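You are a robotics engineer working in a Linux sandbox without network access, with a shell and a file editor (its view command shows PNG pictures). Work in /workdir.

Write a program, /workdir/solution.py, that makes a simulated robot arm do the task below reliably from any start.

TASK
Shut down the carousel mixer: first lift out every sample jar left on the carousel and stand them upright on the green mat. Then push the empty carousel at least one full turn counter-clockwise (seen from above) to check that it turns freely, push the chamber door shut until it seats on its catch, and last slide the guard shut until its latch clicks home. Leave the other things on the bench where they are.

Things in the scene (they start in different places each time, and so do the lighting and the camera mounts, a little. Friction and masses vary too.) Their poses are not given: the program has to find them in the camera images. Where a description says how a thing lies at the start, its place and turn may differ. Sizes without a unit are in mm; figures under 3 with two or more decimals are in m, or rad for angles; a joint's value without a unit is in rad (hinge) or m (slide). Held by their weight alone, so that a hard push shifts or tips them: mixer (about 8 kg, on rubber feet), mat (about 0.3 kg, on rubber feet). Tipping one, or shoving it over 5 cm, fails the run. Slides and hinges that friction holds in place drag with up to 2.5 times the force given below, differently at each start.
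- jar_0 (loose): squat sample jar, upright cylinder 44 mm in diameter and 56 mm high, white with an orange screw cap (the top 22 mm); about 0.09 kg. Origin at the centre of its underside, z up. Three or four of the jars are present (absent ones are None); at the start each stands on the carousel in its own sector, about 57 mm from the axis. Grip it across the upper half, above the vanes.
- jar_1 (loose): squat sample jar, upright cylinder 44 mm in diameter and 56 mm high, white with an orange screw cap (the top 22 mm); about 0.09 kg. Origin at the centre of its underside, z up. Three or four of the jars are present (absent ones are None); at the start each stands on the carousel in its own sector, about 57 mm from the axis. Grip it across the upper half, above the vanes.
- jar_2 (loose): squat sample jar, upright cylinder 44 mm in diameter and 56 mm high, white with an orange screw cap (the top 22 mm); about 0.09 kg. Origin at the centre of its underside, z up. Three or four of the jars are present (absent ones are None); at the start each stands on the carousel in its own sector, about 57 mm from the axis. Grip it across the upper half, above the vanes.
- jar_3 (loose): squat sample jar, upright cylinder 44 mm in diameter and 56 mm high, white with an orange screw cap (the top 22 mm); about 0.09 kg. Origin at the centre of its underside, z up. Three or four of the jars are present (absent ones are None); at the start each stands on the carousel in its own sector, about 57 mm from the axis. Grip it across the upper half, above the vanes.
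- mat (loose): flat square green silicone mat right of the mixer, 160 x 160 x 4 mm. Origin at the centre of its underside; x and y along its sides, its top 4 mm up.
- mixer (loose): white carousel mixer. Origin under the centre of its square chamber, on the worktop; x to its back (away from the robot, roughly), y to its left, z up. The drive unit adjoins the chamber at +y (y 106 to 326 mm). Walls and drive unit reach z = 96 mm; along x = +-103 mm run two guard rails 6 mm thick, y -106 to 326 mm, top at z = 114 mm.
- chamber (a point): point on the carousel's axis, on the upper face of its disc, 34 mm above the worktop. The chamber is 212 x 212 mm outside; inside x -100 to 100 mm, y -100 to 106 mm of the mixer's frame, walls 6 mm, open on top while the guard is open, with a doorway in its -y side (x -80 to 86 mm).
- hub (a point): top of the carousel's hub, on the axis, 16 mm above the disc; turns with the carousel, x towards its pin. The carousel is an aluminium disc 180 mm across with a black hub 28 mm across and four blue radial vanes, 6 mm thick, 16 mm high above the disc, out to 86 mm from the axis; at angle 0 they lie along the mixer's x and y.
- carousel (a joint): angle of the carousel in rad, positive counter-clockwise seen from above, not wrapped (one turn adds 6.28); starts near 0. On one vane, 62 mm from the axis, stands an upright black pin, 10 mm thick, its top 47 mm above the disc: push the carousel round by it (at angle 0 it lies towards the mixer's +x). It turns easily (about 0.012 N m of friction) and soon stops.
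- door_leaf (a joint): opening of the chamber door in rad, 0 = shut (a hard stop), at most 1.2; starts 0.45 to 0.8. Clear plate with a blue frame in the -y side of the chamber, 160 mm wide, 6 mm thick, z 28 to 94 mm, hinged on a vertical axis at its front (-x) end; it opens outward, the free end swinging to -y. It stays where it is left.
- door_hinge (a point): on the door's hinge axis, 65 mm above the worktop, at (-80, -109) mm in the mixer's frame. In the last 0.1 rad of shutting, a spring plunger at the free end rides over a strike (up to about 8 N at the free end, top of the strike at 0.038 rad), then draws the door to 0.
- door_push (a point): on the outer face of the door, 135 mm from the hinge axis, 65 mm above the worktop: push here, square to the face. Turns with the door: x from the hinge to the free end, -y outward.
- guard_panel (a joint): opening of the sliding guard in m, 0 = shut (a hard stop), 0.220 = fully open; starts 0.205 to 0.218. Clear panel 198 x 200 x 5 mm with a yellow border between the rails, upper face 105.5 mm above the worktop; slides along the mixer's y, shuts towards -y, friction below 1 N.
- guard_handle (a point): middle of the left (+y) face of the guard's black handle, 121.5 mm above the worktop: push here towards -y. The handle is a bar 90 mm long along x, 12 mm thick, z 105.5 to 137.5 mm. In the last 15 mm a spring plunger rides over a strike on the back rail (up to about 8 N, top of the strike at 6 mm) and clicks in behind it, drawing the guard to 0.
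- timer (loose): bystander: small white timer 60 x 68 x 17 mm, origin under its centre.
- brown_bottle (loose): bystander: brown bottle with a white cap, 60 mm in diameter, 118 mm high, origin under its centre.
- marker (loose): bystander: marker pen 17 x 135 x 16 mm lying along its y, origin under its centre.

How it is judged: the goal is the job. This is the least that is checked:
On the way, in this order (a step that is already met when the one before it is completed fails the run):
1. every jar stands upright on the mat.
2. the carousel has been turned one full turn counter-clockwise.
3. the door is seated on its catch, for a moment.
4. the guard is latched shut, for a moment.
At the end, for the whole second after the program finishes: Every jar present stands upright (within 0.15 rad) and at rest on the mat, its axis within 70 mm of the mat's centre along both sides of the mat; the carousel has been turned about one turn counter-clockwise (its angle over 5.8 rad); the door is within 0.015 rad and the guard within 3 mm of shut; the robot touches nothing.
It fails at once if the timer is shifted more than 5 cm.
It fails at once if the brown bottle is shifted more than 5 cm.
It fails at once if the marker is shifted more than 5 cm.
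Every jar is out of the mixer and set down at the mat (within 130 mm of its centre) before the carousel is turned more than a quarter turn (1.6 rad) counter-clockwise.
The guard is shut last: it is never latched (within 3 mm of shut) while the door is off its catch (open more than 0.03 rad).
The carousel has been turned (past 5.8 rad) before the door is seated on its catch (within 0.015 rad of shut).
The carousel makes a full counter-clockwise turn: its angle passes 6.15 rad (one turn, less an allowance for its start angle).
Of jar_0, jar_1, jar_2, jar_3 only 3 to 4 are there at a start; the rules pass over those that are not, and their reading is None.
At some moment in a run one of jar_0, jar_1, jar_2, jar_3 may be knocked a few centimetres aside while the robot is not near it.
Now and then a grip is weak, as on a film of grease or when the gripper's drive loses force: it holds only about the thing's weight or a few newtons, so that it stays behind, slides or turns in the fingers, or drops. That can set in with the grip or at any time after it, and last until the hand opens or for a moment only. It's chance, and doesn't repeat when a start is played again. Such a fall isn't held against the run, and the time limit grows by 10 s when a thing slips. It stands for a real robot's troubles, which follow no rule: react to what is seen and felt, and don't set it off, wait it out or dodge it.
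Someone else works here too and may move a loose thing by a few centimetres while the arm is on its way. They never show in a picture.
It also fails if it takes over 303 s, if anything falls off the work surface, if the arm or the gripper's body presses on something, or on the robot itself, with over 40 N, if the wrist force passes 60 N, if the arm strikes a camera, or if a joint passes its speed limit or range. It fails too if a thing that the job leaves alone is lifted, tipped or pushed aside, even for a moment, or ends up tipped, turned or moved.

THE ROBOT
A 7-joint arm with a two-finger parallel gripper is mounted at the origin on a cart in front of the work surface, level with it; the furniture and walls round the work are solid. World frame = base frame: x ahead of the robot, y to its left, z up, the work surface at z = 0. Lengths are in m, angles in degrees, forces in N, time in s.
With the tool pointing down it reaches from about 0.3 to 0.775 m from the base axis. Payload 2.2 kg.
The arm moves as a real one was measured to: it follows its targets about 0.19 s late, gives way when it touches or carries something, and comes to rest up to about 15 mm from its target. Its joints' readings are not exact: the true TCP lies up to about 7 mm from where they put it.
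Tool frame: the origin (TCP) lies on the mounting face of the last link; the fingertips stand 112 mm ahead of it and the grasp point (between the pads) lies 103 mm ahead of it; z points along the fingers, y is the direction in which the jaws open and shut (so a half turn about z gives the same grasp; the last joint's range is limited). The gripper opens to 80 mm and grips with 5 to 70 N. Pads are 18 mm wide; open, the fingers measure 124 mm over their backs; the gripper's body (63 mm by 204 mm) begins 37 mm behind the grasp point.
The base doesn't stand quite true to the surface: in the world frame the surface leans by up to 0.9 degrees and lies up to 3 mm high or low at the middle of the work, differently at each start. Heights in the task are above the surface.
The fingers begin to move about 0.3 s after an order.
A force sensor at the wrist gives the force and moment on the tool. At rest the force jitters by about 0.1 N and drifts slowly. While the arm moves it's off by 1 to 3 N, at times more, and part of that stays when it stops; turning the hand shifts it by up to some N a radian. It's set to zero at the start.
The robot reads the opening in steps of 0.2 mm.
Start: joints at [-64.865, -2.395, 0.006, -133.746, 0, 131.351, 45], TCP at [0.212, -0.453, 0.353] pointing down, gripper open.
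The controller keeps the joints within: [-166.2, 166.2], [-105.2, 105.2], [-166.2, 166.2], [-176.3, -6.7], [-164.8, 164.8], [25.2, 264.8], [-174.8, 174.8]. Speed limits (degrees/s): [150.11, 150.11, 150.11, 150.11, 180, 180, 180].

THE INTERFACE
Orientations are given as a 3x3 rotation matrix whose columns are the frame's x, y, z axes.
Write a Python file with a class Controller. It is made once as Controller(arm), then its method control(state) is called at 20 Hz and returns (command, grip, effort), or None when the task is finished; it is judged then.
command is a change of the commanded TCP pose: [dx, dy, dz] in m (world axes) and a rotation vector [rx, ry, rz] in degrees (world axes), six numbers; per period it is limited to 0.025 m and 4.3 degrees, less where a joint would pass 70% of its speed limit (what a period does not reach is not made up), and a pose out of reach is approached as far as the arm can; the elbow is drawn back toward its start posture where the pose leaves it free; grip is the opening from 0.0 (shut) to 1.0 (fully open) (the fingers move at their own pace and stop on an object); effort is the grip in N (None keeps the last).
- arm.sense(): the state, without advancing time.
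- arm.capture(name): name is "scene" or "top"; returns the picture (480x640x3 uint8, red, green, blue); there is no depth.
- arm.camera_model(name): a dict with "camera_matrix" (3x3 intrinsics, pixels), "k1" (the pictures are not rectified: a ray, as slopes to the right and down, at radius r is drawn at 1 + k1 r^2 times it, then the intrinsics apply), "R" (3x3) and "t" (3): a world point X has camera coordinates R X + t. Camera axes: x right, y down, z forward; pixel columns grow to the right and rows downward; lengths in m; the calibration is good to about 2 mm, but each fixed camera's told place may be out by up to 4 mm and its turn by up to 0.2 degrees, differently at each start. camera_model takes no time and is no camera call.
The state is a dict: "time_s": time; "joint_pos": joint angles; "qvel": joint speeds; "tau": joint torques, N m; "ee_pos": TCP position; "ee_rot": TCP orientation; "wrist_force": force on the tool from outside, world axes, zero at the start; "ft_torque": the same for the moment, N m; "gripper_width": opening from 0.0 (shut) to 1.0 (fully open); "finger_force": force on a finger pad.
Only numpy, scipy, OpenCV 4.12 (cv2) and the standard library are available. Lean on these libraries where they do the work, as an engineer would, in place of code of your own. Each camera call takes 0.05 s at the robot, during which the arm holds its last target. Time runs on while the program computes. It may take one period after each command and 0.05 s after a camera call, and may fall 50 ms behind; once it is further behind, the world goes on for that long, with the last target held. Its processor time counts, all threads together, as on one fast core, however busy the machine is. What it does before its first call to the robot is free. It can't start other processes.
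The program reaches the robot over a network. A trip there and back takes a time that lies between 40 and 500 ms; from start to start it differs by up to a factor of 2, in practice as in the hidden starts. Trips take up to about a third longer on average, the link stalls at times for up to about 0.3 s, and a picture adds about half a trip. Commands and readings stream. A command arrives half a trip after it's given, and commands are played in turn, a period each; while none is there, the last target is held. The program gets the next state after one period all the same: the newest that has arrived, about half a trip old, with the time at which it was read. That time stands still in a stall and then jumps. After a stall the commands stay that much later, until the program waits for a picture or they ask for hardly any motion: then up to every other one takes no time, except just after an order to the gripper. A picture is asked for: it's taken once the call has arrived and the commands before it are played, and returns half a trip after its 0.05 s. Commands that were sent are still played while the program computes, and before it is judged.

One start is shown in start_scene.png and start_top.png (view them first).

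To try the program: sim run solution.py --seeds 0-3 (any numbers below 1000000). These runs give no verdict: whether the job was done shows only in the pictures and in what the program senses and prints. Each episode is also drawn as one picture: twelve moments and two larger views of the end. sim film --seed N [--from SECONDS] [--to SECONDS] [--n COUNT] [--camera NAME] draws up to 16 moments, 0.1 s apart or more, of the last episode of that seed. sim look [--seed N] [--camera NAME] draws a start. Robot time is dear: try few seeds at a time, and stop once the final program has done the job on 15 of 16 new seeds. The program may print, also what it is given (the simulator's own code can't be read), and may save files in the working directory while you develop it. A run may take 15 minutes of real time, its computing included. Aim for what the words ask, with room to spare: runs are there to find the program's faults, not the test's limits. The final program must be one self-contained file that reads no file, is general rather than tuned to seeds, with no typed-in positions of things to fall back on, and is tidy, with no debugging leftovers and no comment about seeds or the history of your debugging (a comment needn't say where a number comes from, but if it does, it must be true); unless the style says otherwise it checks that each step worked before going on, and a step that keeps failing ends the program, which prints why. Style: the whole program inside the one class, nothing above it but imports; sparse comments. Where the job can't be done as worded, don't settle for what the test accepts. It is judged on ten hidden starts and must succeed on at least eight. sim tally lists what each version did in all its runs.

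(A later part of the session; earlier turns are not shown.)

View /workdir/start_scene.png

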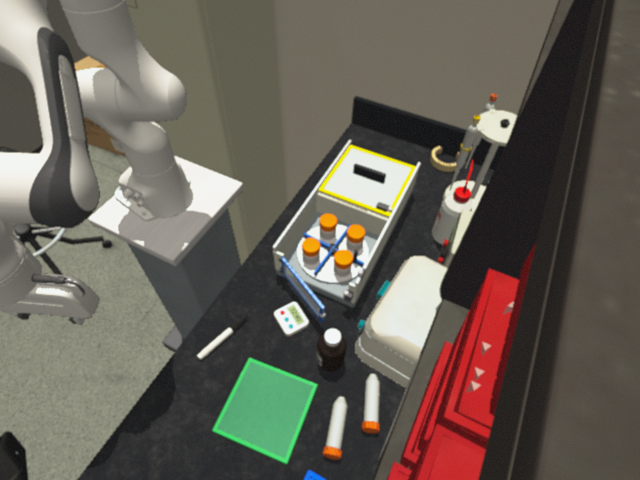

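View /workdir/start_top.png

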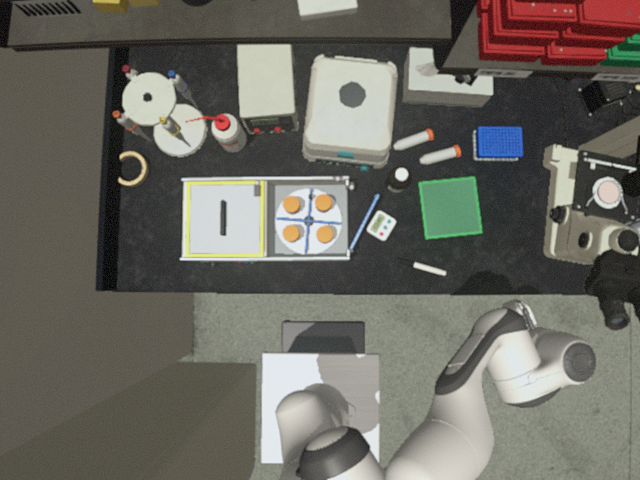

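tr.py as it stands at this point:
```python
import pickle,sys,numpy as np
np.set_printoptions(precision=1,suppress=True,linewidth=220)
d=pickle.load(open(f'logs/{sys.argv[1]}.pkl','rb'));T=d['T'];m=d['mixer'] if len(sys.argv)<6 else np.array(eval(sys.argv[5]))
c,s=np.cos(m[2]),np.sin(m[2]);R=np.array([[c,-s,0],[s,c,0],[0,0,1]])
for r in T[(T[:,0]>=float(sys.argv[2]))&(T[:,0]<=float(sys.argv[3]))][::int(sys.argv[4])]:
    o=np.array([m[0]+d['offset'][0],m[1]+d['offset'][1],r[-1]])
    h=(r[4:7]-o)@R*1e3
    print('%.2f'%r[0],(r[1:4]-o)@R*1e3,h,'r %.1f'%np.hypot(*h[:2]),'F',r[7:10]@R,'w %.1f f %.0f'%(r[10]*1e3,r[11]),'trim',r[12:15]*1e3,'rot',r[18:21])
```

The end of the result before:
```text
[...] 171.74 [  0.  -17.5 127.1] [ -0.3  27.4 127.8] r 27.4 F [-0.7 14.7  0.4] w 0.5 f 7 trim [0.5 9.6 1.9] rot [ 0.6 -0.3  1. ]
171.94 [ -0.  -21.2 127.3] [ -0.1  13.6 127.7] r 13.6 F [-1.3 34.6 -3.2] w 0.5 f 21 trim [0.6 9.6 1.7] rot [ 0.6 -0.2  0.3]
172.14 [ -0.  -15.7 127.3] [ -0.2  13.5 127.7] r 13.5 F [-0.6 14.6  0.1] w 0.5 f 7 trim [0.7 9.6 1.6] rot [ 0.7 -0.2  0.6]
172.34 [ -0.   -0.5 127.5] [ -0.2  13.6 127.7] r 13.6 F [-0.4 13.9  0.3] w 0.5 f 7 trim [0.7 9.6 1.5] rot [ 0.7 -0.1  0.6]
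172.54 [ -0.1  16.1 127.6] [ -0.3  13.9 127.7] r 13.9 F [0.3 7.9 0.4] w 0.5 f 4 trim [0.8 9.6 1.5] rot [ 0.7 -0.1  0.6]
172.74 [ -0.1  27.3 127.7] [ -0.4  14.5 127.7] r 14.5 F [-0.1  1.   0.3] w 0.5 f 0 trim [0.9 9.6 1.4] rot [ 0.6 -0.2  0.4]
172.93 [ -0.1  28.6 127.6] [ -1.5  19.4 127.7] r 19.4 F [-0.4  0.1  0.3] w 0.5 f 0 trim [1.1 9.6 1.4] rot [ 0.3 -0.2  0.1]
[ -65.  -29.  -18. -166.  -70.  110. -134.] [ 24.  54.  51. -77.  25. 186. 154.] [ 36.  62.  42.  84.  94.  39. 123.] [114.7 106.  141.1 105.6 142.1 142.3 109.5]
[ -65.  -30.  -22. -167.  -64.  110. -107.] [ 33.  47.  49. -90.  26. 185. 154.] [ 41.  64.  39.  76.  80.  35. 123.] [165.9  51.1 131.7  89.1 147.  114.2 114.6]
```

```bash
cd /workdir; python3 tr.py 002 15.5 27.5 3
```

```text
15.51 [-79.5 -45.9 114. ] [-83.8 -47.6 120.1] r 96.3 F [ 0.8  1.7 -0.1] w 0.5 f 0 trim [-1.1  0.7  1.9] rot [-0.3  0.8  0.6]
15.67 [-79.5 -45.9 114. ] [-83.6 -47.5 116.8] r 96.1 F [ 0.4  1.4 -0.5] w 0.5 f 0 trim [-0.1  1.2  1.9] rot [-0.4  0.7  0.5]
15.81 [-79.5 -45.9 114. ] [-83.1 -47.1 116.6] r 95.5 F [ 0.7  1.6 -0.1] w 0.5 f 0 trim [0.8 1.6 1.9] rot [-0.3  0.6  0.5]
15.96 [-79.5 -45.9 114. ] [-82.6 -46.8 116.8] r 94.9 F [0.3 1.4 0.1] w 0.5 f 0 trim [1.5 1.8 1.3] rot [-0.2  0.4  0.4]
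16.11 [-79.5 -45.9 114. ] [-82.1 -46.5 116.9] r 94.4 F [ 0.2  1.  -0.1] w 0.5 f 0 trim [2.2 2.  0.6] rot [-0.2  0.3  0.3]
16.26 [-79.5 -45.9 114. ] [-81.7 -46.3 116.9] r 93.9 F [0.4 1.3 0.1] w 0.5 f 0 trim [ 2.7  2.2 -0.1] rot [-0.1  0.2  0.2]
16.41 [-79.5 -45.9 114. ] [-81.5 -46.2 116.3] r 93.7 F [0.4 1.3 0.1] w 0.5 f 0 trim [ 3.2  2.3 -0.7] rot [-0.1  0.2  0.2]
16.57 [-82.8 -45.9 114. ] [-81.3 -46.1 115.5] r 93.5 F [0.2 1.4 0. ] w 0.5 f 0 trim [ 3.7  2.3 -1.2] rot [-0.   0.1  0.1]
16.72 [-86.1 -45.9 114. ] [-81.3 -46.  114.7] r 93.4 F [0.4 1.6 0.2] w 0.5 f 0 trim [ 4.   2.4 -1.4] rot [-0.   0.1  0.1]
16.86 [-89.4 -45.9 114. ] [-81.4 -45.8 114.3] r 93.4 F [0.5 1.4 0. ] w 0.5 f 0 trim [ 4.   2.4 -1.5] rot [0.  0.1 0. ]
17.01 [-92.7 -45.9 114. ] [-82.3 -45.4 113.7] r 94.0 F [0.6 1.3 0.2] w 0.5 f 0 trim [ 4.   2.3 -1.5] rot [ 0.   0.2 -0. ]
17.16 [-96.  -45.9 114. ] [-84.5 -45.2 112. ] r 95.9 F [0.8 1.8 0.3] w 0.5 f 0 trim [ 4.   2.1 -1.2] rot [ 0.   0.2 -0.1]
17.32 [-99.3 -45.9 114. ] [-87.3 -45.2 110. ] r 98.3 F [ 0.9  1.2 -0.3] w 0.5 f 0 trim [ 4.   1.9 -0.4] rot [ 0.   0.3 -0.1]
17.46 [-102.6  -45.9  114. ] [-89.6 -45.2 108.4] r 100.4 F [0.9 1.3 0.2] w 0.5 f 0 trim [4.  1.7 0.8] rot [ 0.1  0.4 -0.1]
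17.61 [-105.9  -45.9  114. ] [-91.1 -45.1 108. ] r 101.7 F [ 2.9  1.7 -2.3] w 0.5 f 1 trim [4.  1.6 2.3] rot [ 0.1  0.3 -0.2]
17.76 [-108.   -45.9  114. ] [-91.3 -45.1 108.1] r 101.8 F [ 5.3  1.8 -3.8] w 0.5 f 2 trim [4.  1.4 3.7] rot [ 0.2 -0.  -0.2]
17.91 [-105.5  -45.8  113.4] [-91.4 -45.1 108.2] r 101.9 F [ 7.6  1.8 -5.7] w 0.5 f 3 trim [4.1 1.2 5.1] rot [ 0.2 -0.3 -0.2]
18.06 [-97.4 -45.6 111.5] [-91.3 -45.  108.3] r 101.9 F [ 7.8  1.9 -6.6] w 0.5 f 3 trim [4.1 0.9 6.5] rot [ 0.3 -0.4 -0.2]
18.21 [-88.  -45.3 109.2] [-91.3 -45.1 108.3] r 101.8 F [ 7.2  2.2 -6.8] w 0.5 f 3 trim [3.5 0.8 6.5] rot [ 0.3 -0.4 -0.2]
18.36 [-83.6 -45.1 108.2] [-90.6 -45.2 109. ] r 101.3 F [0.5 1.5 0. ] w 0.5 f 0 trim [3.6 0.8 6.8] rot [ 0.3 -0.5 -0.2]
18.51 [-83.3 -45.1 108.2] [-87.5 -45.3 111. ] r 98.5 F [ 0.2  1.5 -0. ] w 0.5 f 0 trim [3.6 0.8 6.7] rot [ 0.4 -0.9 -0.3]
18.66 [-83.3 -45.1 112.5] [-83.7 -45.2 113.4] r 95.1 F [0.9 1.2 0. ] w 0.5 f 0 trim [3.3 0.8 5.7] rot [ 0.5 -1.3 -0.3]
18.81 [-83.3 -45.1 125.5] [-82.6 -45.  114.1] r 94.1 F [ 0.8  1.3 -0.2] w 0.5 f 0 trim [3.1 0.8 4.3] rot [ 0.5 -1.3 -0.3]
18.96 [-83.3 -45.1 136. ] [-82.3 -44.7 114.7] r 93.7 F [ 0.7  1.1 -0.4] w 0.5 f 0 trim [3.2 0.7 4.2] rot [ 0.5 -1.  -0.3]
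19.11 [-83.3 -45.1 138. ] [-80.5 -44.2 119.4] r 91.8 F [ 0.5  1.2 -1. ] w 0.5 f 0 trim [2.8 0.5 4.2] rot [ 0.5 -0.6 -0.2]
19.26 [-86.3 -45.2 138. ] [-78.6 -43.9 129.2] r 90.0 F [ 1.2  0.8 -0. ] w 0.5 f 0 trim [1.8 0.2 4.2] rot [ 0.5 -0.4 -0.2]
19.41 [-97.1 -45.7 138. ] [-78.5 -44.  135.6] r 90.0 F [0.9 1.1 0.2] w 0.5 f 0 trim [ 0.7 -0.2  4.2] rot [ 0.5 -0.5 -0.1]
19.56 [-103.1  -45.9  138. ] [-79.9 -44.3 136.8] r 91.3 F [ 1.3  1.2 -0. ] w 0.5 f 0 trim [ 0.3 -0.4  4.1] rot [ 0.4 -0.3 -0.1]
19.71 [-103.3  -45.9  138. ] [-87.8 -44.8 134.8] r 98.6 F [0.2 0.8 0.1] w 0.5 f 0 trim [ 0.3 -0.5  4.7] rot [ 0.3  0.2 -0.1]
19.86 [-103.3  -45.9  138. ] [-95.8 -45.1 134.5] r 105.9 F [ 0.4  1.1 -0.4] w 0.5 f 0 trim [ 0.3 -0.7  5.6] rot [ 0.2  0.5 -0.1]
20.01 [-103.3  -45.9  138. ] [-98.2 -45.2 136.3] r 108.1 F [ 0.5  1.4 -0.1] w 0.5 f 0 trim [ 0.3 -0.8  6.1] rot [ 0.2  0.3 -0. ]
20.16 [-103.3  -45.9  138. ] [-98.4 -45.5 137.6] r 108.4 F [0.5 1.7 0. ] w 0.5 f 0 trim [-0.  -0.9  6.3] rot [ 0.2  0.2 -0. ]
20.31 [-103.3  -45.9  138. ] [-98.3 -45.6 138.2] r 108.4 F [ 0.6  1.4 -0.2] w 0.5 f 0 trim [-1.2 -1.1  6.3] rot [ 0.2  0.1 -0. ]
20.47 [-103.3  -45.9  138. ] [-98.6 -45.7 138.2] r 108.7 F [ 0.8  1.3 -0.4] w 0.5 f 0 trim [-2.4 -1.2  6.2] rot [ 0.1  0.1 -0. ]
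20.61 [-103.3  -45.9  138. ] [-99.6 -45.8 138. ] r 109.6 F [ 0.6  1.  -0.2] w 0.5 f 0 trim [-3.3 -1.3  6.2] rot [ 0.1  0.2 -0. ]
20.76 [-103.3  -45.9  135.8] [-100.9  -45.8  138. ] r 110.8 F [0.5 1.1 0.2] w 0.5 f 0 trim [-4.  -1.3  6.2] rot [ 0.1  0.2 -0. ]
20.91 [-103.3  -45.9  132.5] [-102.   -45.9  138.1] r 111.8 F [ 0.5  1.  -0.1] w 0.5 f 0 trim [-4.4 -1.4  6.2] rot [ 0.   0.2 -0. ]
21.06 [-103.3  -45.9  129.2] [-103.5  -46.   137.2] r 113.3 F [0.6 1.2 0.2] w 0.5 f 0 trim [-4.5 -1.4  6.2] rot [ 0.   0.4 -0. ]
21.21 [-103.3  -45.9  125.9] [-105.5  -46.2  135.8] r 115.2 F [ 0.7  1.3 -0.2] w 0.5 f 0 trim [-4.1 -1.3  6.2] rot [-0.   0.6 -0. ]
21.36 [-103.3  -45.9  122.6] [-107.3  -46.5  134.7] r 116.9 F [ 0.7  1.5 -0.2] w 0.5 f 0 trim [-3.2 -1.1  6.2] rot [-0.1  0.8 -0. ]
21.51 [-103.3  -45.9  119.3] [-108.2  -46.6  133.7] r 117.8 F [ 0.5  1.4 -0.1] w 0.5 f 0 trim [-2.1 -0.9  6.2] rot [-0.1  0.8 -0. ]
21.66 [-103.3  -45.9  116. ] [-108.1  -46.6  131.6] r 117.7 F [0.7 1.6 0.3] w 0.5 f 0 trim [-1.  -0.6  6.2] rot [-0.1  0.6 -0. ]
21.81 [-103.3  -45.9  112.7] [-107.5  -46.6  128.4] r 117.2 F [0.8 1.4 0.6] w 0.5 f 0 trim [ 0.1 -0.4  6.2] rot [-0.1  0.5 -0. ]
21.96 [-103.3  -45.9  109.4] [-107.1  -46.5  124.6] r 116.8 F [ 0.5  1.4 -0.1] w 0.5 f 0 trim [ 1.  -0.2  6.2] rot [-0.1  0.4 -0. ]
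22.11 [-103.3  -45.9  108.7] [-106.9  -46.5  123.5] r 116.6 F [-4.1  1.1  7.7] w 0.5 f 4 trim [1.9 0.  6.2] rot [-0.1  0.3 -0.1]
22.26 [-104.1  -46.   113.4] [-106.9  -46.5  123.5] r 116.6 F [-4.   1.1  7.6] w 0.5 f 4 trim [2.8 0.2 6.2] rot [-0.1  0.3 -0.1]
22.42 [-105.6  -46.3  123.3] [-106.9  -46.5  123.5] r 116.6 F [-4.3  1.   7.7] w 0.5 f 4 trim [3.8 0.4 6.2] rot [-0.1  0.3 -0.1]
22.56 [-106.7  -46.5  130.2] [-106.8  -46.5  123.6] r 116.5 F [-3.1  0.7  4.5] w 0.5 f 2 trim [3.5 0.4 5.9] rot [-0.1  0.3 -0.1]
22.71 [-106.9  -46.5  131.5] [-106.   -46.3  124.4] r 115.6 F [ 0.6  1.2 -0.3] w 0.5 f 0 trim [3.7 0.4 5.9] rot [-0.1  0.2 -0.1]
22.86 [-106.9  -46.5  132.5] [-104.2  -45.8  127.8] r 113.8 F [1.1 1.7 0.4] w 0.5 f 0 trim [3.4 0.3 5.9] rot [ 0.  -0.3 -0.1]
23.01 [-106.9  -46.5  136. ] [-102.7  -45.6  130.9] r 112.4 F [0.8 1.6 0.5] w 0.5 f 0 trim [2.6 0.  5.8] rot [ 0.1 -0.7 -0.1]
23.16 [-106.9  -46.5  137.9] [-102.1  -45.6  132.3] r 111.8 F [0.7 1.3 0. ] w 0.5 f 0 trim [ 1.5 -0.3  5.7] rot [ 0.1 -0.8 -0.1]
23.31 [-105.   -46.5  138. ] [-101.6  -45.5  134. ] r 111.4 F [0.7 1.3 0.1] w 0.5 f 0 trim [ 0.3 -0.6  5.7] rot [ 0.2 -1.  -0.1]
23.47 [-83.7 -46.5 138. ] [-101.8  -45.6  136.3] r 111.6 F [0.7 1.4 0.3] w 0.5 f 0 trim [-0.9 -0.9  5.7] rot [ 0.2 -1.  -0.1]
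23.61 [-37.  -46.4 138. ] [-101.6  -45.8  137.4] r 111.5 F [ 0.3  1.5 -0.5] w 0.5 f 0 trim [-1.6 -1.1  6. ] rot [ 0.2 -0.9 -0.1]
23.76 [ 15.4 -46.3 138. ] [-91.2 -46.  142.8] r 102.2 F [-1.   1.3 -0. ] w 0.5 f 0 trim [-1.6 -1.2  5.5] rot [ 0.2 -1.3 -0.3]
23.91 [ 65.9 -46.2 138. ] [-56.7 -45.6 152.3] r 72.8 F [-1.1  1.4  0.6] w 0.5 f 0 trim [-1.6 -1.2  5.5] rot [ 0.2 -1.8 -0.6]
24.06 [ 97.  -46.2 138. ] [ -7.4 -45.6 157.2] r 46.2 F [0.4 2.  0. ] w 0.5 f 0 trim [-1.6 -1.2  5.5] rot [ 0.1 -1.9 -0.8]
24.21 [102.7 -46.1 138. ] [ 43.  -46.3 155.1] r 63.2 F [1.2 0.9 1.4] w 0.5 f 0 trim [-1.6 -1.2  5.5] rot [-0.2 -1.7 -0.8]
24.36 [102.7 -46.1 138. ] [ 79.7 -47.1 148. ] r 92.6 F [ 2.2  0.5 -0.4] w 0.5 f 0 trim [-1.6 -1.2  5.5] rot [-0.4 -1.3 -0.9]
24.51 [102.7 -46.1 138. ] [ 94.7 -47.3 140.7] r 105.9 F [ 2.1  1.3 -0.7] w 0.5 f 0 trim [-1.6 -1.   4.9] rot [-0.5 -1.  -0.9]
24.66 [102.7 -46.1 138. ] [ 97.9 -47.1 139. ] r 108.7 F [ 0.9  1.6 -0.4] w 0.5 f 0 trim [-1.6 -0.8  4.6] rot [-0.5 -0.9 -0.9]
24.81 [102.7 -46.1 138. ] [ 98.5 -47.1 140. ] r 109.1 F [1.  1.5 0.2] w 0.5 f 0 trim [-0.9 -0.5  4.2] rot [-0.5 -0.8 -0.8]
24.96 [102.7 -46.1 138. ] [ 98.4 -47.1 140.3] r 109.1 F [1.  1.5 0.1] w 0.5 f 0 trim [ 0.1 -0.2  3.7] rot [-0.6 -0.7 -0.7]
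25.11 [102.7 -46.1 138. ] [ 98.4 -47.  140.7] r 109.0 F [0.9 1.4 0.1] w 0.5 f 0 trim [1.1 0.  3.1] rot [-0.6 -0.6 -0.5]
25.26 [102.7 -46.1 138. ] [ 98.8 -46.8 140.9] r 109.3 F [0.8 1.4 0.3] w 0.5 f 0 trim [2.1 0.3 2.4] rot [-0.6 -0.5 -0.4]
25.42 [102.7 -46.1 138. ] [ 99.7 -46.7 140.5] r 110.1 F [0.4 1.6 0.2] w 0.5 f 0 trim [2.9 0.5 1.7] rot [-0.5 -0.4 -0.3]
25.56 [102.7 -46.1 136.9] [100.6 -46.7 139.7] r 110.9 F [ 0.8  1.4 -0.2] w 0.5 f 0 trim [3.4 0.6 1.3] rot [-0.5 -0.3 -0.2]
25.72 [102.7 -46.1 133.6] [101.6 -46.7 138.8] r 111.8 F [ 0.8  1.5 -0.2] w 0.5 f 0 trim [3.8 0.8 1. ] rot [-0.5 -0.3 -0.1]
25.86 [102.7 -46.1 130.3] [102.2 -46.7 137.6] r 112.3 F [0.8 1.7 0.2] w 0.5 f 0 trim [3.9 0.9 0.9] rot [-0.5 -0.2 -0.1]
26.01 [102.7 -46.1 127. ] [102.  -46.7 134.7] r 112.2 F [0.8 1.5 0.3] w 0.5 f 0 trim [4.1 1.1 0.9] rot [-0.5  0.  -0. ]
26.16 [102.7 -46.1 123.7] [101.7 -46.7 131.2] r 111.9 F [ 0.6  1.1 -0.2] w 0.5 f 0 trim [4.3 1.2 0.9] rot [-0.5  0.3  0. ]
26.31 [102.7 -46.1 120.4] [101.3 -46.7 127.9] r 111.6 F [ 1.1  1.3 -0.3] w 0.5 f 0 trim [4.6 1.4 0.9] rot [-0.5  0.5  0. ]
26.46 [102.7 -46.1 117.1] [101.  -46.7 125. ] r 111.3 F [ 0.8  1.5 -0. ] w 0.5 f 0 trim [5.  1.5 0.9] rot [-0.5  0.8  0.1]
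26.61 [102.7 -46.1 113.8] [100.8 -46.7 122.3] r 111.1 F [-2.7  1.   6.1] w 0.5 f 4 trim [5.4 1.7 0.9] rot [-0.5  1.   0.1]
26.76 [102.7 -46.1 110.5] [101.  -46.8 122.4] r 111.3 F [-1.2  1.3  3.6] w 0.5 f 2 trim [5.9 1.9 0.9] rot [-0.5  0.9  0.1]
26.91 [102.6 -46.2 111.8] [100.9 -46.8 122.3] r 111.2 F [-1.3  1.1  5.2] w 0.5 f 3 trim [6.3 2.  0.9] rot [-0.5  1.   0.1]
27.06 [102.  -46.4 118.8] [100.9 -46.7 122.3] r 111.2 F [-1.8  1.3  5.9] w 0.5 f 3 trim [6.7 2.2 0.9] rot [-0.4  1.   0.1]
27.21 [101.2 -46.7 127.5] [101.  -46.7 122.3] r 111.3 F [-2.6  0.9  5.3] w 0.5 f 3 trim [6.9 2.3 0.8] rot [-0.4  0.9  0. ]
27.36 [101.  -46.7 130.3] [101.2 -46.7 122.5] r 111.4 F [-2.2  1.1  2.4] w 0.5 f 1 trim [7.  2.3 0.9] rot [-0.4  0.9  0. ]
```

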